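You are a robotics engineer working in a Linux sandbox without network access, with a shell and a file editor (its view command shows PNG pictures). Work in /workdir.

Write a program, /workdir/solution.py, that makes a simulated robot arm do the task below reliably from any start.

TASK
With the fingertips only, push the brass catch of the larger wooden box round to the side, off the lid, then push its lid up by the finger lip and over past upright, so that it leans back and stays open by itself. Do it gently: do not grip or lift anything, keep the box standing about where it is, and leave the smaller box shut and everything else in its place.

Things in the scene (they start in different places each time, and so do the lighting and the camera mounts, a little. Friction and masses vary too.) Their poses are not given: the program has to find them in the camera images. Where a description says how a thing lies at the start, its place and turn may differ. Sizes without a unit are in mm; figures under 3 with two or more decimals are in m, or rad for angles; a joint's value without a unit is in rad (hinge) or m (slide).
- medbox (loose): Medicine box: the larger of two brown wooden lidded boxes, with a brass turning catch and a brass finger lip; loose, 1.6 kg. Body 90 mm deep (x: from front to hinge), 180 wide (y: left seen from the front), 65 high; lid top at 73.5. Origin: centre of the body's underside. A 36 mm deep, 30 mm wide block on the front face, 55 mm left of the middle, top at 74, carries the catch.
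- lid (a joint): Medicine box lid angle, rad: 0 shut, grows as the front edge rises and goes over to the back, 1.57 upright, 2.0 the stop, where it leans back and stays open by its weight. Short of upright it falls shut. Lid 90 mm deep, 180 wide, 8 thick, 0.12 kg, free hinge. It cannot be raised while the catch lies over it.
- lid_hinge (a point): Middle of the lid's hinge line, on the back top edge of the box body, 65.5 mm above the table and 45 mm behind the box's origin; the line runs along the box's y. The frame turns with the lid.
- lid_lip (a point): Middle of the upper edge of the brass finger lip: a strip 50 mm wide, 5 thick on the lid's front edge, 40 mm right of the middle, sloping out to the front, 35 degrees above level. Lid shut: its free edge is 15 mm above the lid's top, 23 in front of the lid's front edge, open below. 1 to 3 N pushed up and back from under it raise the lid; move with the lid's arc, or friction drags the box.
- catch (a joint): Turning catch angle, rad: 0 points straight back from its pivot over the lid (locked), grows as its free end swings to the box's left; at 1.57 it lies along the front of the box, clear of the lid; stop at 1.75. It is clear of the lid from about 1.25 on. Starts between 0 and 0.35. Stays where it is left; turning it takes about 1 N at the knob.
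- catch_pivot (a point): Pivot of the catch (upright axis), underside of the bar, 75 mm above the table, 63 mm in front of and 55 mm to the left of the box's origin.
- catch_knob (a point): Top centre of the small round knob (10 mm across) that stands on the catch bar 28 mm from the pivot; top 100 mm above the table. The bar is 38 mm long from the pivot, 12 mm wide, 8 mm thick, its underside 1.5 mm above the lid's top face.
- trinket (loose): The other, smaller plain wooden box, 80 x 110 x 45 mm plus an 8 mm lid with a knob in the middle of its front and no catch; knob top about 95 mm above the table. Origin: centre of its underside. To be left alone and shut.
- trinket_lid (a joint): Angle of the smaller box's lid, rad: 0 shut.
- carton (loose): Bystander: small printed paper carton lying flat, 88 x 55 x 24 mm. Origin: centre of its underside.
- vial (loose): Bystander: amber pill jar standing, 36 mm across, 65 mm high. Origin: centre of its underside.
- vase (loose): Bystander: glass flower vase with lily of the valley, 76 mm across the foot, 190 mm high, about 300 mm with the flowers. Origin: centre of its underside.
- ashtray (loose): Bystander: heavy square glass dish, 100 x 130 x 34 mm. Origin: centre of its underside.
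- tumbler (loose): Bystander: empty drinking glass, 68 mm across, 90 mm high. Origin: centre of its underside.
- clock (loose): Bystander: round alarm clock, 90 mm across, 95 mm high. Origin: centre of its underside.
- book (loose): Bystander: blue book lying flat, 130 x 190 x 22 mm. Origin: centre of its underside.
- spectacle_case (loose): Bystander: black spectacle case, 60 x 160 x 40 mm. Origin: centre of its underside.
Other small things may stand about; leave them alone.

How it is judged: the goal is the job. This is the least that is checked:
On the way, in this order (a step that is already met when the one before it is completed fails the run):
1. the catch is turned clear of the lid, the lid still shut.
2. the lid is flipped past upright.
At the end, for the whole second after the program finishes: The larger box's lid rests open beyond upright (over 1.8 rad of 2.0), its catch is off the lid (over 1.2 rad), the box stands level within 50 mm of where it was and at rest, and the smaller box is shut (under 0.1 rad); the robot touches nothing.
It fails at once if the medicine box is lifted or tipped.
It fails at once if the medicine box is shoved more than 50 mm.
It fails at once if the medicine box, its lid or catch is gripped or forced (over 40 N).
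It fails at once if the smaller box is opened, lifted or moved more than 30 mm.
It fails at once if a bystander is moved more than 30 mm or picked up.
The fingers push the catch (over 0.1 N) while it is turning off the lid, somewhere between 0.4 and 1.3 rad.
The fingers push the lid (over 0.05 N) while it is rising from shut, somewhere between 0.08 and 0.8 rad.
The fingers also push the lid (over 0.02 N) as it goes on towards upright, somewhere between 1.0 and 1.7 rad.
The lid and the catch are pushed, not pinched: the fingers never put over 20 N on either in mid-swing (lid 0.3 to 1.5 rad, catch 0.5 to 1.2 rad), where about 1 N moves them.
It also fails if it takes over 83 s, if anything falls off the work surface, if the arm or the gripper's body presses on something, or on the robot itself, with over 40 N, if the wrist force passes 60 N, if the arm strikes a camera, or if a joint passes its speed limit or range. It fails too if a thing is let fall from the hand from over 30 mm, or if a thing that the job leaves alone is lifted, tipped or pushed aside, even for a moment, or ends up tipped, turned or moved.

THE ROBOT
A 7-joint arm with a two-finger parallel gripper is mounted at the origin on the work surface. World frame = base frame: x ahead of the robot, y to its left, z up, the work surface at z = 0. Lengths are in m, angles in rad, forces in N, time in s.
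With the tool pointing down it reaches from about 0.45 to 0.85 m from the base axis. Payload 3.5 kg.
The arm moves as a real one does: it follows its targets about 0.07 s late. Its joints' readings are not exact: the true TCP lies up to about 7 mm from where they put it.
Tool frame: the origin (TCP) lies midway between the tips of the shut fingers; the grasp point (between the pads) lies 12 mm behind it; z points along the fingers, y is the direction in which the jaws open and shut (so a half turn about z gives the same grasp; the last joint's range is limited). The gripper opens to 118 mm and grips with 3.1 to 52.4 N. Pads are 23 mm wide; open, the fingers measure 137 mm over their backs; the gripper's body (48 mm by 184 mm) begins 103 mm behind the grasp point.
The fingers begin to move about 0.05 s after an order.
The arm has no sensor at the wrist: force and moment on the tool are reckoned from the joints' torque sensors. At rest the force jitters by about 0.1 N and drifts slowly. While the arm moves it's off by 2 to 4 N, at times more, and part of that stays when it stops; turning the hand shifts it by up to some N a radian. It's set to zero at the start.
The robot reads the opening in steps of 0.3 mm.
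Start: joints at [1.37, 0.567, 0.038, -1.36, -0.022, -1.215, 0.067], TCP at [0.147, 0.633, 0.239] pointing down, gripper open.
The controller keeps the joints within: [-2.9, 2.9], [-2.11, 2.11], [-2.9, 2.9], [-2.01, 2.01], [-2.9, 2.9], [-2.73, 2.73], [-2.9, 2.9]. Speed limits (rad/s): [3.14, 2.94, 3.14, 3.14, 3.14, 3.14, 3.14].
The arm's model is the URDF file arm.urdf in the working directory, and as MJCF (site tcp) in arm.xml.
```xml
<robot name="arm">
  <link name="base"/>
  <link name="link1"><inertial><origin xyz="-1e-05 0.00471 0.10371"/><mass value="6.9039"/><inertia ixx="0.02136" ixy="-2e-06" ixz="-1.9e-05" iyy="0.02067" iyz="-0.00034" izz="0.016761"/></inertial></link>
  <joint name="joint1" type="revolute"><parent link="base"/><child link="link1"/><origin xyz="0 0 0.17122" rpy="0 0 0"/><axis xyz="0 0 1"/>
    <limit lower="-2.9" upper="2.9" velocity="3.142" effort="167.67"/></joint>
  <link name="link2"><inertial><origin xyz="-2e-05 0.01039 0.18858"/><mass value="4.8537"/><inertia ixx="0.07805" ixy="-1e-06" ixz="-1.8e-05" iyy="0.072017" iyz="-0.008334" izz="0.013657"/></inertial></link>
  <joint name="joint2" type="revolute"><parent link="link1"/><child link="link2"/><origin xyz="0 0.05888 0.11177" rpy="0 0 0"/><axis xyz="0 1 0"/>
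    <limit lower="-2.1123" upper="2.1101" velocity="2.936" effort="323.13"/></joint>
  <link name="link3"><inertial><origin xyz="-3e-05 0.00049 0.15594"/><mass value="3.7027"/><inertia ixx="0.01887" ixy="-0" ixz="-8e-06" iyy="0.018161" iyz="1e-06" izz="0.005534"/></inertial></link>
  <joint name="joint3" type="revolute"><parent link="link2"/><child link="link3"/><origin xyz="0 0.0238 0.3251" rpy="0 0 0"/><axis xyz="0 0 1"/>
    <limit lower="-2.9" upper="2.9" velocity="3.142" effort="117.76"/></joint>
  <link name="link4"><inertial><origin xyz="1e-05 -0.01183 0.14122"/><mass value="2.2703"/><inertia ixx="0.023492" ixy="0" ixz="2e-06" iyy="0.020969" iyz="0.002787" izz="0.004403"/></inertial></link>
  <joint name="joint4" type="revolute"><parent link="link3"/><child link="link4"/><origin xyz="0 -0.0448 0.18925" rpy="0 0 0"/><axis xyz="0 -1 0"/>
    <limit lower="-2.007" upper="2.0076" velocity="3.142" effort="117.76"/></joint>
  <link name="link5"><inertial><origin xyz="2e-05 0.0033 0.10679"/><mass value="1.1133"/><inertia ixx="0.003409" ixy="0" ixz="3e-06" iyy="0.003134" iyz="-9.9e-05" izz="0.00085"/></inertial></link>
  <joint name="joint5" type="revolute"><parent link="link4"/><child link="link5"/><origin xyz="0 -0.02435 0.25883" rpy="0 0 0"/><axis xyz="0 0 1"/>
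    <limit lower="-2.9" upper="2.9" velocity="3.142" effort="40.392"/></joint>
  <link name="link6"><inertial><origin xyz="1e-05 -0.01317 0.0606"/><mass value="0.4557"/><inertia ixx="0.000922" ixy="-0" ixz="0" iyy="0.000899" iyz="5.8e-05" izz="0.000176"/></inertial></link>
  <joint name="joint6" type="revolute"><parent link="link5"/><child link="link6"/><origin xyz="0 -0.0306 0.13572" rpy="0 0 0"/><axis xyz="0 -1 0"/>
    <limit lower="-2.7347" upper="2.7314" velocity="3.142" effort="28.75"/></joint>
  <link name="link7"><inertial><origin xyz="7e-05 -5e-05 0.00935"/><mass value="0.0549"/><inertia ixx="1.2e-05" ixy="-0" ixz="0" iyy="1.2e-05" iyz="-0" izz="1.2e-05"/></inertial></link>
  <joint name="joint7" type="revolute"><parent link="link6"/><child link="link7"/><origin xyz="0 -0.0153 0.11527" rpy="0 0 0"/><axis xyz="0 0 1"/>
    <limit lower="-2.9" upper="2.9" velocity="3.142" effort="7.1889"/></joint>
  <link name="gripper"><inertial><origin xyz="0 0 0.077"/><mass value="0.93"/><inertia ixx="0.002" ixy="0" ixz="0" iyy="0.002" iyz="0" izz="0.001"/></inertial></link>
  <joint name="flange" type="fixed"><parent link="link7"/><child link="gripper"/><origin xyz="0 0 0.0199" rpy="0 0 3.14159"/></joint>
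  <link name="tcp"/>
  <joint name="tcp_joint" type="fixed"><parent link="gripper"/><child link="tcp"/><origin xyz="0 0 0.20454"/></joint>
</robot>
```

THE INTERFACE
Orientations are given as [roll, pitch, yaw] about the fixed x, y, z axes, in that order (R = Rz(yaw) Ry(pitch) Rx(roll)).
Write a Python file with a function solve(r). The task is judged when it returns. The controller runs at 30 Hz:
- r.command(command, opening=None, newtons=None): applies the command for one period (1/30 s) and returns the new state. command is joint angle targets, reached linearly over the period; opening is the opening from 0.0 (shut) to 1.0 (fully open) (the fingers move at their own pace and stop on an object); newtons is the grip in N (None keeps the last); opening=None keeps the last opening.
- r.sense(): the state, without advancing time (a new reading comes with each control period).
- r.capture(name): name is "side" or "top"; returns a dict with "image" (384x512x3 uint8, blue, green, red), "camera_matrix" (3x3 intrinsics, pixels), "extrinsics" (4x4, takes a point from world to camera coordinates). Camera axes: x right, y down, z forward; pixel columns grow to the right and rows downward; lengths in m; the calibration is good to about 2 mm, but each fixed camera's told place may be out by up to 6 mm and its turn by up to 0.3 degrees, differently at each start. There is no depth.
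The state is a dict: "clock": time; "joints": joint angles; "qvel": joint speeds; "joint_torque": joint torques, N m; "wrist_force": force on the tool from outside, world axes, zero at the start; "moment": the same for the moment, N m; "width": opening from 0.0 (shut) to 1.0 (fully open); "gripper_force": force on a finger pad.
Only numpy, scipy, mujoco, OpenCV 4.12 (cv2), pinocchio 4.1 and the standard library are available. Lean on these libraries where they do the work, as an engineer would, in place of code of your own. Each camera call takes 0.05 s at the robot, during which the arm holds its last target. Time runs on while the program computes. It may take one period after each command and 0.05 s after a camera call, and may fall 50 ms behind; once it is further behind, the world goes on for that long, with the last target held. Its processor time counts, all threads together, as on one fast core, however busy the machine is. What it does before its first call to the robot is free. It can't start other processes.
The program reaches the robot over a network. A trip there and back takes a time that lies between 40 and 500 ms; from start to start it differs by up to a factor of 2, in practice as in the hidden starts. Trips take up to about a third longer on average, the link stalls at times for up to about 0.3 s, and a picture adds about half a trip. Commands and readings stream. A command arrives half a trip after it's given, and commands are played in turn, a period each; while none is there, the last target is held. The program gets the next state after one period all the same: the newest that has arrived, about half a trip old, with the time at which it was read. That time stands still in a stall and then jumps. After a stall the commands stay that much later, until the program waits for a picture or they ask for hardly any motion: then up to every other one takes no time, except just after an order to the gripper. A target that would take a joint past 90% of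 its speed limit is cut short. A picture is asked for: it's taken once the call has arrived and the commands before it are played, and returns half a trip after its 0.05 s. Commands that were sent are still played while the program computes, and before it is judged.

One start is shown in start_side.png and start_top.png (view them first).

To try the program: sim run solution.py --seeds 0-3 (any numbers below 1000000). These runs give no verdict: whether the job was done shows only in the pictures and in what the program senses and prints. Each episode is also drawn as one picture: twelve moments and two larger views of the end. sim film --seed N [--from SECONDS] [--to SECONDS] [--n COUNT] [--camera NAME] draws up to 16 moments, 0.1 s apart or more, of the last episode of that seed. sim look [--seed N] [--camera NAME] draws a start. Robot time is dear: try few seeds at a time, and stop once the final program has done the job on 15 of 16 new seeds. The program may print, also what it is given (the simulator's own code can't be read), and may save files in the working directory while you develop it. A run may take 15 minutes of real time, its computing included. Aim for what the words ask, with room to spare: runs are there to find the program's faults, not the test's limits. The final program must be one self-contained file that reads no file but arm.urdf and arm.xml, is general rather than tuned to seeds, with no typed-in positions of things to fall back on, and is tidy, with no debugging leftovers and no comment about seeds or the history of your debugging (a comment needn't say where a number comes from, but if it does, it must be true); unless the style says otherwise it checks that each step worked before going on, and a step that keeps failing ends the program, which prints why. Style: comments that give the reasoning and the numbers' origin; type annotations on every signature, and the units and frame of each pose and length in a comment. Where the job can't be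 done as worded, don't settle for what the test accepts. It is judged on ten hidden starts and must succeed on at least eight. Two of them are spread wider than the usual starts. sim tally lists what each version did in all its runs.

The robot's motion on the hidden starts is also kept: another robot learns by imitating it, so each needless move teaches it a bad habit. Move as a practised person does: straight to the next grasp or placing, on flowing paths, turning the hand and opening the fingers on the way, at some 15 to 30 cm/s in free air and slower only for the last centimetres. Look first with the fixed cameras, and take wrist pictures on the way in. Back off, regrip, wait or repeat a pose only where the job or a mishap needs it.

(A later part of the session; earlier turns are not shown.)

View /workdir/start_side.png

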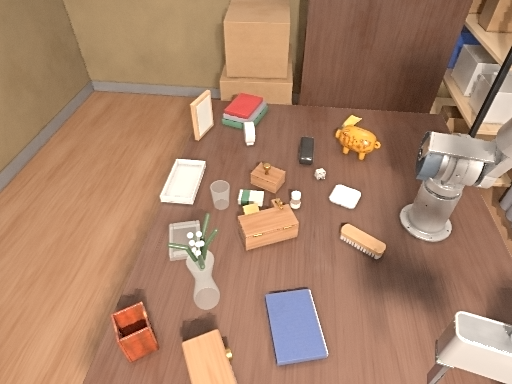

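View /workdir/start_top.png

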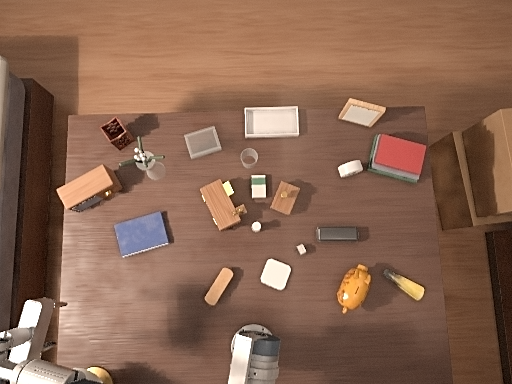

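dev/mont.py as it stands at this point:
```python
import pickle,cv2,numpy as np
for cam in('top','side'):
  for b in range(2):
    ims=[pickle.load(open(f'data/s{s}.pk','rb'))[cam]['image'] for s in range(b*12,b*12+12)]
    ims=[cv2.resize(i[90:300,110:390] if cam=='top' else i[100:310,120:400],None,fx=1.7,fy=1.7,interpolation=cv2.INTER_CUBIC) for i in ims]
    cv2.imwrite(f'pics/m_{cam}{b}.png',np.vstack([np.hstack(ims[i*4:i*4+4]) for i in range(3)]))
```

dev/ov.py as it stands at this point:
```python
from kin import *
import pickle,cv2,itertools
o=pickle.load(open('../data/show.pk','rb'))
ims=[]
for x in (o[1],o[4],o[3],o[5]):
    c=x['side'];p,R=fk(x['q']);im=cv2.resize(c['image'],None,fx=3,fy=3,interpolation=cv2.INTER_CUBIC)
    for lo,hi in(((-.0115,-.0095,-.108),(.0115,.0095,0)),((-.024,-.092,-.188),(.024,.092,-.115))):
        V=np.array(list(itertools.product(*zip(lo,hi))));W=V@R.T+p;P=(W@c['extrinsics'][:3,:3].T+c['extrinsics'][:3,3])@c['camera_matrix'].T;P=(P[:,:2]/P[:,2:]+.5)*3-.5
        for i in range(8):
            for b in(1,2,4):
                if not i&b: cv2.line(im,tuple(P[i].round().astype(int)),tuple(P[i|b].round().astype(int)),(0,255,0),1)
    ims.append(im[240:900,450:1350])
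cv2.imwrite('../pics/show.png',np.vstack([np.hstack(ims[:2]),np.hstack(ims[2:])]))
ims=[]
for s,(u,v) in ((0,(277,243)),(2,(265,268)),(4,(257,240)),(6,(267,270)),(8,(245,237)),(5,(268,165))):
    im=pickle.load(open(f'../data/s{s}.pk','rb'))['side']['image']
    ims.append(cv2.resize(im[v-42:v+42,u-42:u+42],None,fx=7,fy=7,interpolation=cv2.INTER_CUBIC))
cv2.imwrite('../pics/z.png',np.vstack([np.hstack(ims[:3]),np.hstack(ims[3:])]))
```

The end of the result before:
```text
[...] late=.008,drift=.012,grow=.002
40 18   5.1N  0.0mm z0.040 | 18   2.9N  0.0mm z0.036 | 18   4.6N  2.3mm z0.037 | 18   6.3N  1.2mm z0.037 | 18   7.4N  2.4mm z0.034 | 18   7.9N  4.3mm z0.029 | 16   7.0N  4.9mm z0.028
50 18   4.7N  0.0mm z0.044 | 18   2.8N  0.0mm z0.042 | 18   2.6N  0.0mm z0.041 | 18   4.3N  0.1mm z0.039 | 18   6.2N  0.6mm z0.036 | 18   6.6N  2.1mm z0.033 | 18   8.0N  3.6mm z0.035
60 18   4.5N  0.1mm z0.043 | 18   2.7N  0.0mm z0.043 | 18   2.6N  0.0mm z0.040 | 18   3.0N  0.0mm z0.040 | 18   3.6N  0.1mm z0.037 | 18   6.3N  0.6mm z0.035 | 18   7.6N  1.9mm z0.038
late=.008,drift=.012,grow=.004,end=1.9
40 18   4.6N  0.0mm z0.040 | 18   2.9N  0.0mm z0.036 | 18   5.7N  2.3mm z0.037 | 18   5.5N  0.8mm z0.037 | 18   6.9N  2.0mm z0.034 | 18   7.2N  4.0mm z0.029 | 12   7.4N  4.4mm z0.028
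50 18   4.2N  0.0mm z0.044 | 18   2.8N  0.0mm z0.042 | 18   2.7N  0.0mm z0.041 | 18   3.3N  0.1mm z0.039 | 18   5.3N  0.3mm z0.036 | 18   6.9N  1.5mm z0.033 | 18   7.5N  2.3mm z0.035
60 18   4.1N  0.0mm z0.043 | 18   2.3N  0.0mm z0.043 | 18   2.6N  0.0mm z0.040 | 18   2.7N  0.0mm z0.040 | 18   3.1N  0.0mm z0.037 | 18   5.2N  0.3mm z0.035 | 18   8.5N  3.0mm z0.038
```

```bash
cd /workdir/dev; python3 tune.py "late=.006,grow=.004,gap=.009,side=.011" "late=.008,grow=.003,gap=.009,side=.011,end=1.85" "late=.008,grow=.004,gap=.009,side=.011,end=1.9"
```

```text
late=.006,grow=.004,gap=.009,side=.011
40 18   4.9N  0.0mm z0.039 | 18   2.3N  0.0mm z0.035 | 18   3.3N  1.4mm z0.036 | 18   4.3N  0.0mm z0.036 | 18   4.3N  0.1mm z0.032 | 18   4.6N  0.4mm z0.026 | 12   5.1N  0.9mm z0.027
50 18   4.9N  0.0mm z0.043 | 18   2.5N  0.0mm z0.041 | 18   2.7N  0.0mm z0.040 | 18   2.1N  0.0mm z0.038 | 18   1.9N  0.0mm z0.035 | 18   3.1N  0.0mm z0.030 | 16   4.1N  0.1mm z0.032
60 18   4.7N  0.0mm z0.043 | 18   2.7N  0.0mm z0.040 | 18   2.8N  0.0mm z0.040 | 18   2.6N  0.0mm z0.039 | 18   8.5N  0.0mm z0.036 | 18  25.3N  0.0mm z0.032 | 18   2.0N  0.0mm z0.038
late=.008,grow=.003,gap=.009,side=.011,end=1.85
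40 18   4.4N  0.0mm z0.039 | 18   2.3N  0.0mm z0.035 | 18   3.3N  1.4mm z0.036 | 18   3.1N  0.0mm z0.036 | 18   3.6N  0.1mm z0.032 | 16   4.2N  0.3mm z0.026 | 12   4.7N  0.8mm z0.027
50 18   4.5N  0.0mm z0.043 | 18   4.3N  0.0mm z0.041 | 18   3.1N  0.0mm z0.040 | 18   2.3N  0.0mm z0.038 | 18   1.6N  0.0mm z0.035 | 18   2.7N  0.0mm z0.030 | 16   4.0N  0.1mm z0.032
60 18   4.4N  0.0mm z0.043 | 18   3.5N  0.0mm z0.040 | 18   2.8N  0.0mm z0.040 | 18   2.9N  0.0mm z0.039 | 18   3.5N  0.0mm z0.036 | 18   5.3N  0.0mm z0.032 | 18   1.7N  0.0mm z0.038
late=.008,grow=.004,gap=.009,side=.011,end=1.9
40 18   3.9N  0.0mm z0.039 | 18   3.4N  0.0mm z0.035 | 18   3.3N  1.4mm z0.036 | 18   3.2N  0.0mm z0.036 | 16   3.5N  0.1mm z0.032 | 16   4.5N  0.4mm z0.026 | 12   4.7N  0.8mm z0.027
50 18   4.2N  0.0mm z0.043 | 18   2.1N  0.0mm z0.041 | 18   2.6N  0.0mm z0.040 | 18   2.1N  0.0mm z0.038 | 18   1.6N  0.0mm z0.035 | 18   2.6N  0.0mm z0.030 | 16   4.5N  0.1mm z0.032
60 18   4.1N  0.0mm z0.043 | 18   4.2N  0.0mm z0.040 | 18   3.0N  0.0mm z0.040 | 18   3.1N  0.0mm z0.039 | 18   2.3N  0.0mm z0.036 | 18  21.4N  0.0mm z0.032 | 18   2.4N  0.0mm z0.038
```

```bash
cd /workdir; cat > solution.py <<'E'
"""Open the medicine box with shut fingertips: swing its catch aside, then tip its lid over.

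The box is found by fitting its outline in both fixed cameras. Camera and joint errors
together can put the fingertips over 10 mm off, and the gap under the lip allows about 5, so
just before each push the hand is found in the same two cameras and the push is shifted by
the difference. Errors that box and hand share in a picture then cancel.

Units are m, rad, N and s; picture coordinates are in pixels (column, row). Frames:
  world  the robot's base; z up, z = 0 on the table.
  box    origin under the middle of the body; x from front to hinge, y to the left, z up.
  tool   origin at the TCP; z along the fingers, y along the jaws' travel.
A hand pose is six numbers, world frame unless stated: the TCP's x, y, z (m); the x and y of
the rotation vector that tilts the hand from pointing straight down (rad); and its spin about
the vertical before that tilt (rad). Interpolating these turns the hand a chosen way round.
"""
import itertools
from dataclasses import dataclass
from typing import Any, Iterator, Sequence

import cv2
import mujoco
import numpy as np
from numpy.typing import ArrayLike
from scipy.ndimage import convolve1d

Array = np.ndarray
cv2.setNumThreads(1)  # All threads' processor time counts, so more threads gain nothing.


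class Failure(Exception):
    """The job cannot go on; the message says why."""


# ---------------------------------------------------------------- shapes

def turn(rotvec: ArrayLike) -> Array:
    """Rotation matrix of a rotation vector (rad)."""
    return cv2.Rodrigues(np.asarray(rotvec, float))[0]


def lattice(*axes: ArrayLike) -> Array:
    """All combinations of the given coordinates, one point per row."""
    return np.array(list(itertools.product(*axes)), float)


def rounded_section(half_x: float, half_y: float, z: float) -> Array:
    """Rim of a cross-section of the gripper's housing, whose corners are round (m, tool)."""
    radius = 0.012
    angles = (np.arange(16) + 0.5) * np.pi / 8
    rim = np.c_[np.cos(angles), np.sin(angles)]
    return np.c_[np.sign(rim) * [half_x - radius, half_y - radius] + radius * rim, np.full(16, z)]


UP = np.array([0.0, 0.0, 1.0])

# The medicine box (m, box frame), from the task's description. Only the underside of the
# catch's block (28 mm) is not given there; it was fitted in pictures.
LID_TOP = 0.0735
FRONT = -0.045
HINGE = np.array([0.045, 0.0, 0.0655])
PIVOT = np.array([-0.063, 0.055, 0.075])
KNOB_ARM, KNOB_RADIUS = 0.028, 0.005
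BODY = lattice((FRONT, 0.045), (-0.09, 0.09), (0.0, HINGE[2]))
LID = lattice((FRONT, 0.045), (-0.09, 0.09), (HINGE[2], LID_TOP))
BLOCK = lattice((-0.081, FRONT), (0.04, 0.07), (0.028, 0.074))
LIP_EDGE = np.array([-0.068, -0.04, 0.0885])
LIP_SLOPE = turn([0.0, np.radians(35), 0.0])
LIP = lattice((0.0, 0.028), (-0.025, 0.025), (-0.005, 0.0)) @ LIP_SLOPE.T + LIP_EDGE
LIP_UNDERSIDE = (lattice(np.linspace(0, 0.028, 8), np.linspace(-0.025, 0.025, 26), [-0.005])
                 @ LIP_SLOPE.T + LIP_EDGE)
SHUT_BOX = (np.vstack([BODY, LID]), BLOCK, LIP)

# The shut gripper (m, tool frame). The tip's 23 x 19 mm and the housing's 48 x 184 mm are
# given; lengths, taper and corner radius were measured in close-up pictures.
TIP_X, TIP_Y = 0.0115, 0.0095
FINGERS = np.vstack([lattice((-TIP_X, TIP_X), (-TIP_Y, TIP_Y), [0.0]),
                     lattice((-TIP_X, TIP_X), (-0.0115, 0.0115), [-0.108])])
HOUSING = np.vstack([rounded_section(0.0215, 0.090, -0.121), rounded_section(0.024, 0.092, -0.203)])
SLIDES = lattice((-0.02, 0.02), (-0.088, 0.088), (-0.112, -0.118))  # Too mottled to fit on.

# Heights and sizes to keep clear of (m). All bystanders but the vase are under 0.10 high;
# the flowers are about 0.30 high and spread about 0.09 in the pictures.
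CLUTTER_HEIGHT = 0.105
VASE_HEIGHT, VASE_RADIUS = 0.31, 0.09

# Speeds of the TCP (m/s) and of the fastest joint (rad/s, about half the limit).
FREE_SPEED, NEAR_SPEED, PUSH_SPEED, JOINT_SPEED = 0.29, 0.16, 0.06, 1.5
PERIOD = 1 / 30
GRIP = 10.0        # N: keeps the fingers together under a push of a few N.
FORCE_GUARD = 15.0  # N: pushes take 1 to 3, the moving arm's estimate is off by 2 to 4 or more.
ATTEMPTS = 3       # One takes about 20 s of the 83 allowed.


def hand_rotation(pose: Array) -> Array:
    """Tool axes, as columns, of a hand pose (in the pose's own frame)."""
    return turn([pose[3], pose[4], 0.0]) @ turn(pose[5] * UP) @ np.diag([1.0, -1.0, -1.0])


def lid_turned(points: Array, angle: float) -> Array:
    """Points fixed to the shut lid (m, box frame), with the lid opened by angle (rad)."""
    return (points - HINGE) @ turn([0.0, angle, 0.0]).T + HINGE


@dataclass
class Box:
    """Where the medicine box stands: origin (m, world) and yaw (rad, about world z)."""
    origin: Array
    yaw: float

    def points(self, points: Array) -> Array:
        """Points (m) from the box frame to the world."""
        return points @ turn(self.yaw * UP).T + self.origin

    def poses(self, poses: Array) -> Array:
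        """Rows of hand poses from the box frame to the world."""
        tilts = poses[:, 3:5] @ turn(self.yaw * UP)[:2, :2].T
        return np.c_[self.points(poses[:, :3]), tilts, poses[:, 5] + self.yaw]


# ---------------------------------------------------------------- kinematics

class Kinematics:
    """The arm's model. Joint vectors are in rad, results in m, world frame."""

    # Radii (m) that enclose the links from the shoulder to the flange, judged from pictures.
    LINK_RADII = (0.085, 0.075, 0.065, 0.058, 0.05, 0.04)

    def __init__(self) -> None:
        self.model = mujoco.MjModel.from_xml_path("arm.xml")
        self.data = mujoco.MjData(self.model)
        # Joints 4 and 6 stay on the start's side of their straight (singular) positions;
        # joint 6 also stops short of folding the hand onto the forearm. Joint 7 is left
        # free here, because the hand's symmetry lets the planner pick its half turn.
        self.low = np.array([-2.8, -2.0, -2.8, -1.98, -2.8, -2.35, -np.inf])
        self.high = np.array([2.8, 2.0, 2.8, -0.3, 2.8, -0.2, np.inf])

    def tcp(self, q: Array) -> tuple[Array, Array]:
        """Position and axes of the tool frame."""
        self.data.qpos[:] = q
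        mujoco.mj_kinematics(self.model, self.data)
        return self.data.site_xpos[0].copy(), self.data.site_xmat[0].reshape(3, 3).copy()

    def hand(self, q: Array, points: Array) -> Array:
        """Points (m) from the tool frame to the world."""
        position, axes = self.tcp(q)
        return points @ axes.T + position

    def links(self, q: Array) -> Iterator[tuple[Array, Array, float]]:
        """The arm from shoulder to flange as capsules: two ends and a radius."""
        self.tcp(q)
        ends = self.data.xpos[2:].copy()
        return zip(ends[:-1], ends[1:], self.LINK_RADII)

    def reach(self, pose: Array, q: Array) -> Array | None:
        """Joints near q that give the hand pose (damped least squares); None if out of reach."""
        goal = hand_rotation(pose)
        jacobian = np.zeros((6, 7))
        # Joint 3 swings the elbow sideways; sparing it keeps the arm in one upright plane.
        mobility = np.array([1.0, 1.0, 0.15, 1.0, 1.0, 1.0, 1.0])
        for _ in range(30):
            position, axes = self.tcp(q)
            error = np.r_[pose[:3] - position, cv2.Rodrigues(goal @ axes.T)[0][:, 0]]
            if np.abs(error).max() < 1e-4:
                return q
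            mujoco.mj_comPos(self.model, self.data)
            mujoco.mj_jacSite(self.model, self.data, jacobian[:3], jacobian[3:], 0)
            weighted = jacobian * mobility
            step = weighted.T @ np.linalg.solve(weighted @ jacobian.T + 1e-4 * np.eye(6), error)
            q = np.clip(q + step * min(1.0, 0.5 / np.abs(step).max()), self.low, self.high)
        return None

    def trace(self, poses: Array, q: Array) -> Array | None:
        """Joints for each of a run of hand poses, starting near q; None if one is out of reach."""
        path = []
        for pose in poses:
            q = self.reach(pose, q)
            if q is None:
                return None
            path.append(q)
        return np.array(path)


# ---------------------------------------------------------------- seeing

def sample(picture: Array, pixels: Array) -> Array:
    """Bilinear values of a one-channel picture at an (..., n, 2) array of pixel positions."""
    where = pixels.astype(np.float32).reshape(-1, *pixels.shape[-2:])
    values = cv2.remap(picture, where, None, cv2.INTER_LINEAR, borderMode=cv2.BORDER_REPLICATE)
    return values.reshape(pixels.shape[:-1])


class Camera:
    """A fixed camera's projection from the world (m) to pixels."""

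    def __init__(self, shot: dict[str, Array]) -> None:
        self.matrix = shot["camera_matrix"] @ shot["extrinsics"][:3]
        self.focal = shot["camera_matrix"][0, 0]
        self.shape = shot["image"].shape[:2]

    def project(self, points: Array) -> Array:
        """Pixel positions of world points."""
        rays = points @ self.matrix[:, :3].T + self.matrix[:, 3]
        return rays[..., :2] / rays[..., 2:]

    def at_height(self, pixel: Array, z: float) -> Array:
        """The world point at height z (m) that is seen at a pixel."""
        x, y, _ = np.linalg.solve(self.matrix[:, [0, 1, 3]] + np.outer(self.matrix[:, 2], [0, 0, z]),
                                  [*pixel, 1.0]) / 1.0
        return np.array([x / _, y / _, z])

    def jacobian(self, point: Array) -> Array:
        """Pixels per m that a world point's image moves with the point (2 x 3)."""
        return (self.project(point + 1e-3 * np.eye(3)) - self.project(point)).T / 1e-3

    def register(self, point: Array, shift: Array) -> None:
        """Move the camera across its line of sight so that point's image moves by shift."""
        self.matrix[:, 3] += self.matrix[:, :3] @ np.linalg.pinv(self.jacobian(point)) @ shift

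    def cover(self, parts: Sequence[Array],
              capsules: Sequence[tuple[Array, Array, float]] = ()) -> Array:
        """Mask, 1 where convex parts (corner points) or capsules are seen (m, world)."""
        mask = np.zeros(self.shape, np.uint8)
        for part in parts:
            cv2.fillConvexPoly(mask, cv2.convexHull(np.int32(self.project(part) * 16)), 1, shift=4)
        for start, end, radius in capsules:
            ends = np.array([start, end])
            depth = (ends @ self.matrix[2, :3] + self.matrix[2, 3]).min()
            cv2.line(mask, *np.int32(self.project(ends).round()).tolist(), 1,
                     int(2 * radius * self.focal / depth))
        return mask

    def outline(self, parts: Sequence[Array], hidden: Array | None = None) -> tuple[Array, Array]:
        """Points a pixel apart on the joint outline of convex parts, and outward normals."""
        sides = []
        for part in parts:
            corners = cv2.convexHull(self.project(part).astype(np.float32))[:, 0]
            edges = np.roll(corners, -1, axis=0) - corners
            lengths = np.linalg.norm(edges, axis=1)
            sides.append((corners, edges[:, ::-1] * [1, -1] / lengths[:, None], lengths))
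        points, normals = [], []
        for own, (corners, outward, lengths) in enumerate(sides):
            starts = np.r_[0.0, np.cumsum(lengths)]
            along = np.arange(0.5, starts[-1])
            edge = np.searchsorted(starts, along) - 1
            normal = outward[edge]
            point = corners[edge] + normal[:, ::-1] * [-1, 1] * (along - starts[edge])[:, None]
            free = np.ones(len(point), bool) if hidden is None else sample(hidden, point) == 0
            for other, (vertices, faces, _) in enumerate(sides):
                if other != own:
                    outside = (point + normal) @ faces.T - (faces * vertices).sum(axis=1)
                    free &= outside.max(axis=1) > 0.3
            points.append(point[free])
            normals.append(normal[free])
        return np.vstack(points), np.vstack(normals)


# Colour measures: weights of blue, green and red, from colours seen in the pictures.
WOOD = (-1.0, 0.0, 1.0)    # The boxes are more orange than the table, lit or in shade.
METAL = (1.0, 0.0, -0.6)   # The grey and white hand is bluer than anything brown.
BRASS = (-0.5, 1.0, -0.5)  # Brass is yellow; wood and table are redder, greys give zero.


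def colour(image: Array, weights: Sequence[float]) -> Array:
    """A colour measure of each pixel, blurred just enough to undo the camera's sharpening."""
    return cv2.GaussianBlur(image @ np.float32(weights), (0, 0), 0.6)


def edge_support(measure: Array, points: Array, normals: Array) -> Array:
    """How clearly (-1 to 1) the measure drops outwards across each outline point.

    It saturates at about 25 grey levels, so that no single glint outvotes the rest.
    """
    return np.tanh((sample(measure, points - 0.8 * normals)
                    - sample(measure, points + 0.8 * normals)) / 25.0)


def align(measure: Array, points: Array, normals: Array, span: int) -> tuple[Array, Array]:
    """The shift, within span pixels, that best lays an outline on edges; each point's support."""
    shift = np.zeros(2)
    for half, count in ((span, 2 * span + 1), (0.75, 5), (0.2, 5)):
        steps = np.linspace(-half, half, count)
        trials = shift + lattice(steps, steps)
        support = edge_support(measure, points + trials[:, None], normals)
        best = support.sum(axis=1).argmax()
        shift = trials[best]
    return shift, support[best]


def box_candidates(camera: Camera, wood: Array) -> list[Box]:
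    """The five places within the arm's reach that look most like the box from above."""
    cell = 0.005  # m per cell of a world map at the height of the lid
    x, y = np.meshgrid(np.arange(0.15, 1.0, cell), np.arange(-0.7, 0.7, cell))
    plan = sample(wood, camera.project(np.dstack([x, y, np.full_like(x, LID_TOP)])))
    yaws = np.arange(48) * np.pi / 24
    scores = []
    for yaw in yaws:
        shape = np.zeros((53, 53), np.uint8)
        for part in SHUT_BOX:
            corners = Box(np.zeros(3), yaw).points(part)[:, :2] / cell + 26
            cv2.fillConvexPoly(shape, cv2.convexHull(np.int32(corners * 16)), 1, shift=4)
        # Contrast between a 15 mm band just inside the outline and one just outside.
        inner = shape - cv2.erode(shape, np.ones((7, 7)))
        outer = cv2.dilate(shape, np.ones((7, 7))) - shape
        scores.append(cv2.filter2D(plan, -1, np.float32(inner / inner.sum() - outer / outer.sum())))
    best, best_yaw = np.max(scores, axis=0), yaws[np.argmax(scores, axis=0)]
    best[np.hypot(x, y) > 0.88] = -np.inf
    found = []
    for _ in range(5):
        peak = np.unravel_index(best.argmax(), best.shape)
        found.append(Box(np.array([x[peak], y[peak], 0.0]), best_yaw[peak]))
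        best[np.hypot(x - x[peak], y - y[peak]) < 0.08] = -np.inf
    return found


def find_box(cameras: Sequence[Camera], images: Sequence[Array]) -> Box:
    """Fit the shut box in the top and side pictures, and register both cameras to it."""
    woods = [colour(image, WOOD) for image in images]
    middle = 0.06 * UP  # About the middle of the outline (m, box frame).

    def fit(box: Box, span: int) -> tuple[float, Box, list[Array]]:
        """Mean edge support, the box, and each camera's shift (pixels) of its outline."""
        parts = [box.points(part) for part in SHUT_BOX]
        fits = [align(wood, *camera.outline(parts), span) for camera, wood in zip(cameras, woods)]
        return np.mean([support.mean() for _, support in fits]), box, [shift for shift, _ in fits]

    def best_turn(box: Box, turns: Sequence[float]) -> tuple[float, Box, list[Array]]:
        """The best fit among turns (rad) of a box. The cameras may disagree by 6 pixels."""
        return max((fit(Box(box.origin, box.yaw + by), 6) for by in turns), key=lambda f: f[0])

    # Only lip and block tell front from back, so each candidate is tried both ways round.
    fits = [best_turn(Box(box.origin, box.yaw + flip), (-0.07, 0.0, 0.07))
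            for box in box_candidates(cameras[0], woods[0]) for flip in (0.0, np.pi)]
    finals = []
    for score, box, shifts in sorted(fits, key=lambda f: -f[0])[:3]:
        for step in (0.05, 0.025, 0.012):
            # The top camera looks straight down, so it is trusted for the place on the table.
            seen = cameras[0].project(box.points(middle)) + shifts[0]
            box = Box(cameras[0].at_height(seen, middle[2]) - middle, box.yaw)
            score, box, shifts = best_turn(box, (-step, 0.0, step))
        finals.append((score, box, shifts))
    score, box, shifts = max(finals, key=lambda f: f[0])
    if score < 0.25:  # The box scored 0.33 or more in sample pictures.
        raise Failure(f"no medicine box in the pictures (best outline score {score:.2f})")
    for camera, shift in zip(cameras, shifts):
        camera.register(box.points(middle), shift)
    return box


def find_vase(camera: Camera, image: Array) -> Array | None:
    """Where the vase stands (x, y; m, world), from its leaves in the top picture, if seen."""
    blue, green, red = np.moveaxis(image.astype(np.float32), 2, 0)
    # The leaves are yellowish green; the printed things' greens are bluish.
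    leaves = np.float32((green > 1.05 * red) & (red > 1.02 * blue) & (green > 25))
    density = cv2.GaussianBlur(leaves, (0, 0), 12)
    _, peak, _, pixel = cv2.minMaxLoc(density)
    return camera.at_height(np.array(pixel), 0.25)[:2] if peak > 0.01 else None


def not_table(image: Array) -> Array:
    """Mask, 1 where a pixel is brighter or of another hue than the table around it."""
    near = cv2.GaussianBlur(image, (0, 0), 0.8).astype(np.float32) + 5
    table = cv2.medianBlur(image, 81).astype(np.float32) + 5
    ratio = np.log(near / table)
    return np.uint8((ratio.mean(axis=2) > 0.17) | (np.ptp(ratio, axis=2) > 0.17))


class Scene:
    """What one top and one side picture, taken with the arm out of the way, tell of the table."""

    def __init__(self, shots: Sequence[dict[str, Array]], kin: Kinematics) -> None:
        self.kin = kin
        self.cameras = [Camera(shot) for shot in shots]
        images = [shot["image"] for shot in shots]
        self.box = find_box(self.cameras, images)
        self.vase = find_vase(self.cameras[0], images[0])
        self.things = [not_table(image) for image in images]
        own = self.cameras[0].cover([self.box.points(part) for part in SHUT_BOX])
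        self.things[0][cv2.dilate(own, np.ones((5, 5))) > 0] = 0

    def occupied(self, points: Array) -> Array:
        """Which points (m, world) may lie in a bystander: both cameras see a thing there."""
        seen = [sample(things, camera.project(points)) > 0
                for camera, things in zip(self.cameras, self.things)]
        return seen[0] & seen[1] & (points[:, 2] < CLUTTER_HEIGHT)

    def vase_gap(self, q: Array) -> float:
        """Least distance (m) from hand and forearm to a cylinder round the vase and flowers."""
        if self.vase is None:
            return np.inf
        balls = [(self.kin.hand(q, np.vstack([FINGERS, HOUSING])), 0.0)]
        balls += [(np.linspace(start, end, 4), radius) for start, end, radius in self.kin.links(q)]
        return min((np.maximum(np.linalg.norm(points[:, :2] - self.vase, axis=1) - VASE_RADIUS,
                               points[:, 2] - VASE_HEIGHT) - radius).min() for points, radius in balls)

    def behind_robot(self, camera: Camera, q: Array) -> Array:
        """Mask, 1 where the robot at joints q hides the table."""
        return camera.cover([self.kin.hand(q, part) for part in (FINGERS, HOUSING, SLIDES)],
                            list(self.kin.links(q)))

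    def hand_outline(self, camera: Camera, q: Array) -> tuple[Array, Array, Array]:
        """The hand's outline (points, normals) clear of the arm, and its pixels per m (2 x 3)."""
        hidden = camera.cover([self.kin.hand(q, SLIDES)], list(self.kin.links(q)))
        points, normals = camera.outline([self.kin.hand(q, part) for part in (FINGERS, HOUSING)],
                                         hidden)
        return points, normals, camera.jacobian(self.kin.hand(q, -0.1 * UP))

    # An outline point is good to about 1.5 pixels (neighbours share their errors); before it
    # is seen, the hand is known to about 6 mm an axis (stated joint and camera errors).
    EDGE_WEIGHT = 1 / 1.5 ** 2
    PRIOR = np.eye(3) / 0.006 ** 2

    def hand_uncertainty(self, q: Array) -> float:
        """How well (m, worst direction) pictures would locate the hand at joints q."""
        information = self.PRIOR.copy()
        for camera in self.cameras:
            _, normals, jacobian = self.hand_outline(camera, q)
            rows = normals @ jacobian
            information += self.EDGE_WEIGHT * rows.T @ rows
        return float(np.linalg.eigvalsh(information)[0] ** -0.5)

    def hand_offset(self, images: Sequence[Array], q: Array) -> Array:
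        """How far (m, world) the hand is seen from where joints q put it."""
        information, pull = self.PRIOR.copy(), np.zeros(3)
        for camera, image in zip(self.cameras, images):
            points, normals, jacobian = self.hand_outline(camera, q)
            if len(points) < 10:
                continue
            shift, support = align(colour(image, METAL), points, normals, 6)
            weighted = (normals @ jacobian).T * self.EDGE_WEIGHT * support.clip(0.0)
            information += weighted @ normals @ jacobian
            pull += weighted @ normals @ shift
        return np.linalg.solve(information, pull)

    def catch_bar(self, angle: float) -> Array:
        """Points (m, world) on the outer part of the catch's bar, at a catch angle (rad)."""
        top = lattice(np.linspace(0.014, 0.036, 7), (-0.003, 0.0, 0.003), [0.007])
        return self.box.points(top @ turn(angle * UP).T + PIVOT)

    def catch_in_view(self, camera: Camera, q: Array) -> bool:
        """Whether the robot at joints q leaves the catch's whole swing in a camera's view."""
        swing = np.vstack([self.catch_bar(angle) for angle in (0.0, 0.8, 1.6)])
        return sample(self.behind_robot(camera, q), camera.project(swing)).mean() < 0.1

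    def catch_angle(self, images: Sequence[Array], q: Array) -> float:
        """The catch angle (rad) at which the bar covers the most brass."""
        angles = np.arange(0.0, 1.8, 0.05)
        bars = np.array([self.catch_bar(angle) for angle in angles])
        score = np.zeros(len(angles))
        for camera, image in zip(self.cameras, images):
            if self.catch_in_view(camera, q):
                score += sample(colour(image, BRASS), camera.project(bars)).mean(axis=1)
        return float(angles[score.argmax()])

    def lid_angle(self, images: Sequence[Array], q: Array) -> float:
        """The lid angle (rad) at which the box's outline fits the pictures best."""
        angles = np.linspace(0.0, 2.0, 21)
        score = np.zeros(len(angles))
        for camera, image in zip(self.cameras, images):
            wood, hidden = colour(image, WOOD), self.behind_robot(camera, q)
            for i, angle in enumerate(angles):
                parts = (BODY, BLOCK, lid_turned(LID, angle), lid_turned(LIP, angle))
                points, normals = camera.outline([self.box.points(p) for p in parts], hidden)
                if len(points):
                    score[i] += edge_support(wood, points, normals).sum()
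        return float(angles[score.argmax()])


# ---------------------------------------------------------------- planning

@dataclass
class Stroke:
    """A push: hand poses (world), from a hover clear of everything to a place clear again."""
    poses: Array
    speeds: Array  # m/s on the way to each pose


def catch_stroke(box: Box, tilt: Array, quarter: int) -> Stroke:
    """Come down beside the knob and walk it round, one flat side of the tips square to it.

    tilt is the hand's (rad, box frame); quarter counts quarter turns of spin, which picks
    the side that pushes.
    """
    contact_z = 0.094  # The tips end 7 mm lower: over the bar (83 mm), under the knob's top (100).
    half = TIP_X if quarter % 2 else TIP_Y

    def beside(angle: float, gap: float, lift: float) -> Array:
        """Pose (box frame) a gap (m) short of the knob at a catch angle (rad), raised by lift."""
        pose = np.r_[0.0, 0.0, 0.0, tilt, angle + quarter * np.pi / 2]
        centre = PIVOT + turn(angle * UP) @ [KNOB_ARM, -KNOB_RADIUS - half - gap, 0.0]
        pose[:3] = [*centre[:2], contact_z + lift] + 0.007 * hand_rotation(pose)[:, 2]
        return pose

    # The push ends at 1.55 rad, 8 mm past clear (1.25) and 6 mm short of the stop (1.75).
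    end = 1.55
    poses = [beside(0.0, 0.012, 0.036), beside(0.0, 0.010, 0.015), beside(0.0, 0.008, 0.0)]
    poses += [beside(angle, 0.0, 0.0) for angle in np.linspace(0.0, end, 13)]
    poses += [beside(end, 0.003, 0.004), beside(end, 0.008, 0.028)]
    speeds = [NEAR_SPEED, 0.10] + [PUSH_SPEED] * 13 + [0.03, 0.04, NEAR_SPEED]
    return Stroke(box.poses(np.array(poses)), np.array(speeds))


# Ways the hand may lean to get under the lip (degrees): tilt from the vertical, and bearing
# from the box's front towards its right. Straight from the front is often out of reach, and
# the catch's block limits the left. In a MuJoCo model built from the task's sizes, the
# stroke below opened the lid with these leans when up to 4 mm off on every axis.
LEANS = ([(40, bearing) for bearing in range(-90, 61, 15)]
         + [(50, bearing) for bearing in range(-60, 91, 15)]
         + [(60, bearing) for bearing in (-60, 75, 90, 100)])
UNDER_LIP = 2  # Index of a lid stroke's lowest pose.


def lid_stroke(box: Box, tilt: float, bearing: float) -> Stroke:
    """Slide the slanted fingertips under the lip, then carry them round the hinge.

    tilt and bearing are as in LEANS, in rad. The jaws' axis stays level, which keeps the
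    wide housing high above the table.
    """
    inward = np.array([np.cos(bearing), np.sin(bearing), 0.0])
    level = np.cross(UP, inward)
    attitude = np.r_[-tilt * level[:2], bearing]
    axes = hand_rotation(np.r_[0.0, 0.0, 0.0, attitude])
    along = axes[:, 2]
    upper_edge = TIP_X * axes[:, 0]  # From the TCP to the middle of the tips' upper edge.

    # That edge goes as far in as leaves 9 mm between the fingers and the box's front, and,
    # when it comes from a side, only 14 mm past that end of the lip.
    fingers = lattice((-TIP_X, TIP_X), (-TIP_Y, TIP_Y), np.linspace(-0.06, 0, 13)) @ axes.T - upper_edge
    start = np.array([FRONT - 0.009 - fingers[fingers[:, 2] < 0.02, 0].max(),
                      LIP_EDGE[1] - 0.011 * inward[1], 0.0])
    # It goes low enough for the fingers' upper face to pass 7 mm under all of the lip.
    across, ahead = (LIP_UNDERSIDE - start) @ level, (LIP_UNDERSIDE - start) @ inward
    over = (np.abs(across) < TIP_Y + 0.007) & (ahead < 0.004)
    start[2] = ((LIP_UNDERSIDE[over, 2] + np.minimum(ahead[over], 0.0) / np.tan(tilt)).min()
                - 0.007 / np.sin(tilt))

    outside = start - 0.045 * along
    hover = np.r_[(outside - 0.008 * inward)[:2], 0.13]
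    path = [hover, outside]
    # The arc widens by 3 mm early on, so the tips slide outwards on the lip and friction
    # helps, and by 8 mm more near the top, so they cannot come down on the lid's edge.
    # The tips start below the lip, hence 1.85 rad to be well past the lid's balance point.
    for angle in np.linspace(0.0, 1.85, 20):
        wider = 0.003 * min(1.0, angle / 0.4) + 0.008 * max(0.0, (angle - 1.2) / 0.6) ** 2
        outward = (start - HINGE) * [1, 0, 1]
        path.append(lid_turned(start + wider * outward / np.linalg.norm(outward), angle))
    path.append(path[-1] - 0.04 * along + 0.03 * UP)  # Away from the lid, which falls back.
    poses = np.c_[np.array(path) - upper_edge, np.tile(attitude, (len(path), 1))]
    speeds = [NEAR_SPEED, 0.12, 0.08] + [PUSH_SPEED] * 3 + [0.11] * 16 + [NEAR_SPEED]
    return Stroke(box.poses(poses), np.array(speeds))


@dataclass
class Option:
    """A reachable stroke, its joints (rad, a row a pose) and its cost (lower is better)."""
    stroke: Stroke
    joints: Array
    cost: float

    def half_turns(self) -> Iterator["Option"]:
        """The same stroke with the hand spun by whole half turns, where joint 7 allows."""
        for turns in range(-4, 5):
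            joints = self.joints - turns * np.pi * np.eye(7)[6]  # Joint 7's axis points down.
            if np.abs(joints[:, 6]).max() < 2.75:
                poses = self.stroke.poses + turns * np.pi * np.eye(6)[5]
                yield Option(Stroke(poses, self.stroke.speeds), joints, self.cost)


def weigh(scene: Scene, stroke: Stroke, home: Array) -> Option | None:
    """A stroke with the costs that both pushes share; None if it is out of reach."""
    kin = scene.kin
    seed = home.copy()  # The start's posture, swung round to the box, with the stroke's spin.
    seed[0] = np.arctan2(stroke.poses[0, 1], stroke.poses[0, 0])
    axes = kin.tcp(seed)[1]
    seed[6] += np.arctan2(axes[1, 0], axes[0, 0]) - stroke.poses[0, 5]
    joints = kin.trace(stroke.poses, seed)
    if joints is None:
        return None
    # The stroke will be shifted by the hand's measured offset; 0.06 rad of elbow is 12 mm.
    room = min((joints - kin.low).min(), (kin.high - joints).min())
    cost = 30 * max(0.0, 0.07 - room) + 2 * max(0.0, 0.25 - room)
    cost += 60 * max(0.0, 0.04 - min(scene.vase_gap(q) for q in joints[::4]))
    cost += 800 * max(0.0, scene.hand_uncertainty(joints[0]) - 0.001)
    return Option(stroke, joints, cost)


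def catch_options(scene: Scene, home: Array) -> Iterator[Option]:
    """The catch stroke with the hand upright, or tilted a little where reach demands it."""
    pivot = scene.box.points(PIVOT)
    bearing = np.arctan2(pivot[1], pivot[0]) - scene.box.yaw
    outward = np.array([-np.sin(bearing), np.cos(bearing)])  # Leans the wrist away from the base.
    for tilt, quarter in itertools.product((0.0, 0.1, 0.2, 0.3, 0.4, -0.15), (0, 1)):
        option = weigh(scene, catch_stroke(scene.box, tilt * outward, quarter), home)
        if option:
            option.cost += 2 * abs(tilt) + 0.2 * quarter  # A finger's back is the wider side.
            yield from option.half_turns()


def lid_options(scene: Scene, home: Array) -> Iterator[Option]:
    """The lid stroke at every reachable lean."""
    # The low parts of fingers and housing, grown by 8 mm (m, tool frame).
    skin = np.vstack([lattice((-0.02, 0.0, 0.02), np.linspace(-0.018, 0.018, 5), np.arange(-0.11, 0, 0.007)),
                      lattice((-0.032, 0.032), np.linspace(-0.1, 0.1, 21), (-0.11, -0.13))])
    for tilt, bearing in LEANS:
        option = weigh(scene, lid_stroke(scene.box, *np.radians([tilt, bearing])), home)
        if option:
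            # In the model, leans from the front at 50 degrees forgave the most error.
            option.cost += (bearing / 90) ** 2 + 0.04 * abs(tilt - 50)
            option.cost += 0.25 * scene.occupied(scene.kin.hand(option.joints[UNDER_LIP], skin)).sum()
            views = sum(scene.catch_in_view(camera, option.joints[0]) for camera in scene.cameras)
            option.cost += (5.0, 0.2, 0.0)[views]
            yield from option.half_turns()


def plan(scene: Scene, home: Array) -> tuple[Option, Option]:
    """The best pair of catch and lid strokes, counting the wrist's turning on the way."""
    pairs = list(itertools.product(catch_options(scene, home), lid_options(scene, home)))
    if not pairs:
        raise Failure("the box stands where the arm cannot reach its catch and lip")

    def cost(pair: tuple[Option, Option]) -> float:
        """Turning between the strokes counts more: there is less way to spread it over."""
        catch, lid = pair
        return (catch.cost + lid.cost + 0.1 * abs(catch.joints[0, 6] - home[6])
                + 0.4 * np.abs(lid.joints[0] - catch.joints[-1]).max())

    return min(pairs, key=cost)


def bridge(first: Stroke, hover: Array) -> Stroke:
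    """A stroke carried on to a hover pose, in an arch that clears the knob and the lip."""
    start = first.poses[-1]
    share = np.linspace(0, 1, 13)[1:, None]
    poses = start + share * (hover - start)
    # The spin goes the planned way round, which may be the longer one.
    poses[:, 2:3] += 0.012 * np.sin(np.pi * share)
    return Stroke(np.vstack([first.poses, poses]), np.r_[first.speeds, [NEAR_SPEED] * len(poses)])


# ---------------------------------------------------------------- moving

class Arm:
    """Plays joint paths on the robot and keeps track of the last target (rad)."""

    def __init__(self, robot: Any, kin: Kinematics) -> None:
        self.robot, self.kin = robot, kin
        self.home = np.array(robot.sense()["joints"])
        self.q = self.home

    def look(self) -> list[dict[str, Array]]:
        """Top and side pictures, taken once the commands sent so far have been played."""
        return [self.robot.capture(name) for name in ("top", "side")]

    def play(self, path: Array, speeds: ArrayLike, ease: float, guard: float = np.inf) -> bool:
        """Go through rows of joints at the given TCP speeds (m/s), fingers shutting or shut.

        Averaging the targets over ease (s) gives soft starts, stops and corners. If the force
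        on the tool changes by over guard (N), the arm goes back the way it came: False.
        """
        path = np.vstack([self.q, path])
        tips = np.array([self.kin.tcp(q)[0] for q in path])
        spans = np.maximum(np.linalg.norm(np.diff(tips, axis=0), axis=1) / speeds,
                           np.abs(np.diff(path, axis=0)).max(axis=1) / JOINT_SPEED)
        times = np.r_[0.0, np.cumsum(spans + 1e-6)]
        half = round(ease / PERIOD / 2)
        ticks = np.arange(1 - half, times[-1] / PERIOD + half) * PERIOD
        window = np.hanning(2 * half + 1)
        targets = convolve1d(np.column_stack([np.interp(ticks, times, joint) for joint in path.T]),
                             window / window.sum(), axis=0, mode="nearest")
        rest = np.array(self.robot.sense()["wrist_force"])
        for done, self.q in enumerate(targets):
            state = self.robot.command(self.q, 0.0, GRIP)
            if np.linalg.norm(state["wrist_force"] - rest) > guard:
                self.play(targets[done::-1], 0.10, ease)
                return False
        return True

    def travel(self, goal: Array) -> None:
        """Swing round the base to goal joints, in a curve that leaves and arrives from above."""
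        def raised(q: Array) -> Array:
            """Joints with the shoulder drawn back to lift the TCP to about 0.24 m."""
            tip = self.kin.tcp(q)[0]
            return q - np.eye(7)[1] * max(0.0, 0.24 - tip[2]) / np.hypot(*tip[:2])

        s = np.linspace(0, 1, 40)[1:, None]
        self.play((1 - s) ** 3 * self.q + 3 * s * (1 - s) ** 2 * raised(self.q)
                  + 3 * s ** 2 * (1 - s) * raised(goal) + s ** 3 * goal, FREE_SPEED, 0.8)

    def push(self, stroke: Stroke, offset: Array) -> bool:
        """Make a stroke from its hover, allowing for the hand's offset (m, world)."""
        path = self.kin.trace(stroke.poses[1:] - np.r_[offset, 0.0, 0.0, 0.0], self.q)
        if path is None:
            raise Failure("the push is out of reach once the hand's offset is allowed for")
        return self.play(path, stroke.speeds[1:], 0.35, FORCE_GUARD)


def open_box(arm: Arm) -> None:
    """Do both steps, checking each in pictures; after a miss, find the box afresh and retry."""
    catch_clear = False
    for attempt in range(ATTEMPTS):
        if attempt:
            print(f"{trouble}; looking again")
            arm.travel(arm.home)
        scene = Scene(arm.look(), arm.kin)
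        catch, lid = plan(scene, arm.home)

        if catch_clear:
            arm.travel(lid.joints[0])
        else:
            arm.travel(catch.joints[0])
            offset = scene.hand_offset([shot["image"] for shot in arm.look()], arm.q)
            if not arm.push(bridge(catch.stroke, lid.stroke.poses[0]), offset):
                trouble = "the fingers met too much force at the catch"
                continue

        images = [shot["image"] for shot in arm.look()]
        angle = scene.catch_angle(images, arm.q)
        catch_clear = angle > 1.25
        if not catch_clear:
            trouble = f"the catch is not seen clear of the lid ({angle:.2f} rad)"
            continue
        if not arm.push(lid.stroke, scene.hand_offset(images, arm.q)):
            trouble = "the fingers met too much force at the lid"
            continue

        opening = scene.lid_angle([shot["image"] for shot in arm.look()], arm.q)
        if opening > 1.75:
            print(f"done: catch seen at {angle:.2f} rad, lid at {opening:.1f} rad")
            return
        trouble = f"the lid did not stay open ({opening:.1f} rad)"
    raise Failure(f"{trouble}, in the last of {ATTEMPTS} attempts")


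def solve(r: Any) -> None:
    """Open the medicine box, or print why not."""
    kin = Kinematics()
    try:
        open_box(Arm(r, kin))
    except Failure as failure:
        print(f"stopped: {failure}")
E
cat > dev/off.py <<'E'
import sys,pickle,time;sys.path.insert(0,'/workdir')
from solution import *
import solution as S
kin=Kinematics();home=np.array([1.37, 0.567, 0.038, -1.36, -0.022, -1.215, 0.067]);ims=[]
np.set_printoptions(precision=2,suppress=True,linewidth=200)
for s in range(24):
    d=pickle.load(open(f'data/s{s}.pk','rb'));t=time.process_time()
    sc=Scene([d['top'],d['side']],kin);t1=time.process_time()
    c,l=plan(sc,home);t2=time.process_time()
    p=l.stroke.poses[0]
    br=kin.trace(bridge(c.stroke,p).poses,c.joints[0])
    print(s,sc.box.origin[:2],round(sc.box.yaw,2),sc.vase,'tilt %.1f cost %.1f | T %.0f psi %.0f cost %.1f'%(np.hypot(*c.stroke.poses[0,3:5]),c.cost,np.degrees(np.hypot(*p[3:5])),(np.degrees(np.arctan2(p[3],-p[4])-sc.box.yaw)+180)%360-180,l.cost),'unc %.1f %.1f'%(sc.hand_uncertainty(c.joints[0])*1e3,sc.hand_uncertainty(l.joints[0])*1e3),'q7',c.joints[[0,-1],6],l.joints[0,6].round(1),'dq',abs(br[-1]-l.joints[0]).max().round(2),'catch0 %.2f'%sc.catch_angle([d['top']['image'],d['side']['image']],home),sc.lid_angle([d['top']['image'],d['side']['image']],home),'t %.2f %.2f'%(t1-t,t2-t1))
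    if s<6:
      for k,n in enumerate(('top','side')):
        im=d[n]['image'].copy();im[sc.things[k]>0,1]=255;ims.append(im[60:330,70:450])
cv2.imwrite('pics/z.png',np.vstack([np.hstack(ims[i*4:i*4+4]) for i in range(3)]))
E
python3 dev/off.py
```

View /workdir/pics/z.png

```text
0 [0.52 0.17] 1.46 [ 0.59 -0.04] tilt 0.4 cost 1.6 | T 50 psi 0 cost 8.3 unc 1.9 1.8 q7 [-1.13 -2.61] -2.4 dq 0.0 catch0 0.20 0.0 t 0.37 0.13
1 [ 0.55 -0.23] 3.44 [ 0.59 -0.02] tilt 0.0 cost 1.4 | T 40 psi -45 cost 2.1 unc 2.5 1.5 q7 [ 0.95 -0.59] 0.2 dq 0.08 catch0 1.45 0.30000000000000004 t 0.35 0.16
2 [0.56 0.3 ] 0.43 [0.61 0.05] tilt 0.0 cost 0.9 | T 40 psi -75 cost 2.5 unc 2.1 1.4 q7 [ 0.18 -1.2 ] -0.8 dq 0.15 catch0 0.20 0.0 t 0.37 0.15
3 [ 0.56 -0.26] 1.18 [ 0.57 -0.01] tilt 0.2 cost 1.5 | T 50 psi 0 cost 0.9 unc 2.1 2.1 q7 [-0.05 -1.55] -2.2 dq 0.12 catch0 0.10 0.0 t 0.37 0.13
4 [0.57 0.15] 4.96 [ 0.59 -0.  ] tilt 0.4 cost 1.7 | T 40 psi 0 cost 2.5 unc 1.6 1.4 q7 [ 0.14 -1.37] -0.7 dq 0.1 catch0 0.10 0.0 t 0.37 0.14
5 [ 0.58 -0.25] 7.54 [ 0.59 -0.01] tilt 0.1 cost 1.5 | T 50 psi -30 cost 1.3 unc 2.4 1.6 q7 [-0.09 -1.59] -2.2 dq 0.1 catch0 0.50 0.0 t 0.37 0.13
6 [0.52 0.25] 3.78 [0.59 0.01] tilt 0.0 cost 0.6 | T 50 psi 45 cost 0.7 unc 1.7 1.6 q7 [-0.15 -1.71] -0.6 dq 0.06 catch0 0.00 0.0 t 0.38 0.17
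7 [ 0.23 -0.4 ] 4.35 [0.57 0.02] tilt 0.2 cost 2.4 | T 50 psi -60 cost 1.4 unc 3.1 1.5 q7 [ 1.07 -0.36] -0.3 dq 0.16 catch0 1.30 0.0 t 0.36 0.10
8 [0.64 0.15] 0.9 [ 0.57 -0.03] tilt 0.1 cost 1.0 | T 40 psi 60 cost 9.5 unc 2.0 1.4 q7 [-0.6  -2.02] -2.3 dq 0.1 catch0 0.15 0.0 t 0.36 0.14
9 [ 0.49 -0.3 ] 4.25 [0.62 0.  ] tilt 0.0 cost 1.2 | T 40 psi -90 cost 2.1 unc 2.3 1.7 q7 [ 0.06 -1.41] 0.1 dq 0.03 catch0 0.10 0.0 t 0.38 0.14
10 [0.62 0.24] 0.29 [0.58 0.01] tilt 0.0 cost 1.0 | T 40 psi -90 cost 1.9 unc 2.2 1.4 q7 [ 0.19 -1.19] -0.7 dq 0.12 catch0 0.35 0.0 t 0.37 0.14
11 [0.6  0.08] 2.78 [ 0.48 -0.05] tilt 0.4 cost 2.8 | T 40 psi -15 cost 4.6 unc 1.8 1.6 q7 [ 0.47 -1.09] -2.4 dq 0.18 catch0 0.05 0.0 t 0.40 0.16
12 [ 0.49 -0.09] 6.15 [0.62 0.01] tilt 0.3 cost 7.2 | T 50 psi 90 cost 1.9 unc 2.0 2.0 q7 [ 0.08 -1.33] -2.6 dq 0.1 catch0 0.30 0.0 t 0.41 0.11
13 [ 0.62 -0.25] 0.06 [ 0.62 -0.  ] tilt 0.4 cost 2.0 | T 40 psi 30 cost 0.9 unc 2.2 1.4 q7 [-0.35 -1.79] -2.1 dq 0.03 catch0 0.45 0.0 t 0.37 0.16
14 [ 0.53 -0.27] 1.88 [ 0.58 -0.03] tilt 0.1 cost 1.5 | T 50 psi -15 cost 0.9 unc 2.6 2.1 q7 [ 0.78 -0.77] -2.3 dq 0.21 catch0 0.15 0.0 t 0.37 0.13
15 [0.62 0.17] 1.76 [0.6  0.03] tilt 0.4 cost 7.0 | T 50 psi 30 cost 4.9 unc 1.8 1.2 q7 [ 0.08 -1.42] -2.2 dq 0.14 catch0 0.30 0.0 t 0.36 0.13
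16 [ 0.54 -0.18] 3.94 [ 0.61 -0.04] tilt 0.1 cost 3.5 | T 50 psi -45 cost 7.5 unc 2.0 1.2 q7 [2.13 0.65] -0.1 dq 0.2 catch0 0.20 0.0 t 0.36 0.15
17 [0.58 0.19] 6.24 [0.58 0.02] tilt 0.4 cost 1.3 | T 50 psi -60 cost 1.4 unc 1.6 1.3 q7 [ 0.52 -0.92] -0.6 dq 0.15 catch0 0.10 0.0 t 0.35 0.13
18 [ 0.54 -0.12] 5.01 [0.59 0.03] tilt 0.0 cost 6.7 | T 40 psi -90 cost 9.9 unc 2.4 1.5 q7 [-0.37 -1.8 ] -0.2 dq 0.02 catch0 0.00 0.0 t 0.37 0.14
19 [ 0.64 -0.18] 5.95 [0.65 0.02] tilt 0.0 cost 5.7 | T 50 psi 60 cost 1.0 unc 2.2 1.4 q7 [ 0.18 -1.21] -2.3 dq 0.12 catch0 0.55 0.0 t 0.37 0.13
20 [ 0.52 -0.2 ] 3.61 [ 0.6  -0.05] tilt 0.4 cost 2.1 | T 50 psi -30 cost 6.5 unc 2.3 1.6 q7 [ 0.81 -0.73] -0.1 dq 0.07 catch0 0.25 0.0 t 0.36 0.16
21 [0.64 0.16] 2.23 [ 0.6  -0.03] tilt 0.1 cost 5.7 | T 40 psi 0 cost 3.3 unc 2.0 1.2 q7 [-0.41 -1.94] -2.2 dq 0.13 catch0 1.25 0.0 t 0.35 0.14
22 [ 0.56 -0.08] 3.13 [0.5  0.06] tilt 0.3 cost 1.4 | T 50 psi -60 cost 2.7 unc 2.0 1.4 q7 [-0.11 -1.67] -2.4 dq 0.15 catch0 0.20 0.0 t 0.35 0.16
23 [0.6  0.14] 5.31 [ 0.59 -0.04] tilt 0.0 cost 0.8 | T 40 psi -30 cost 1.8 unc 2.0 1.5 q7 [ 1.34 -0.11] -0.6 dq 0.18 catch0 0.15 0.0 t 0.33 0.13
```

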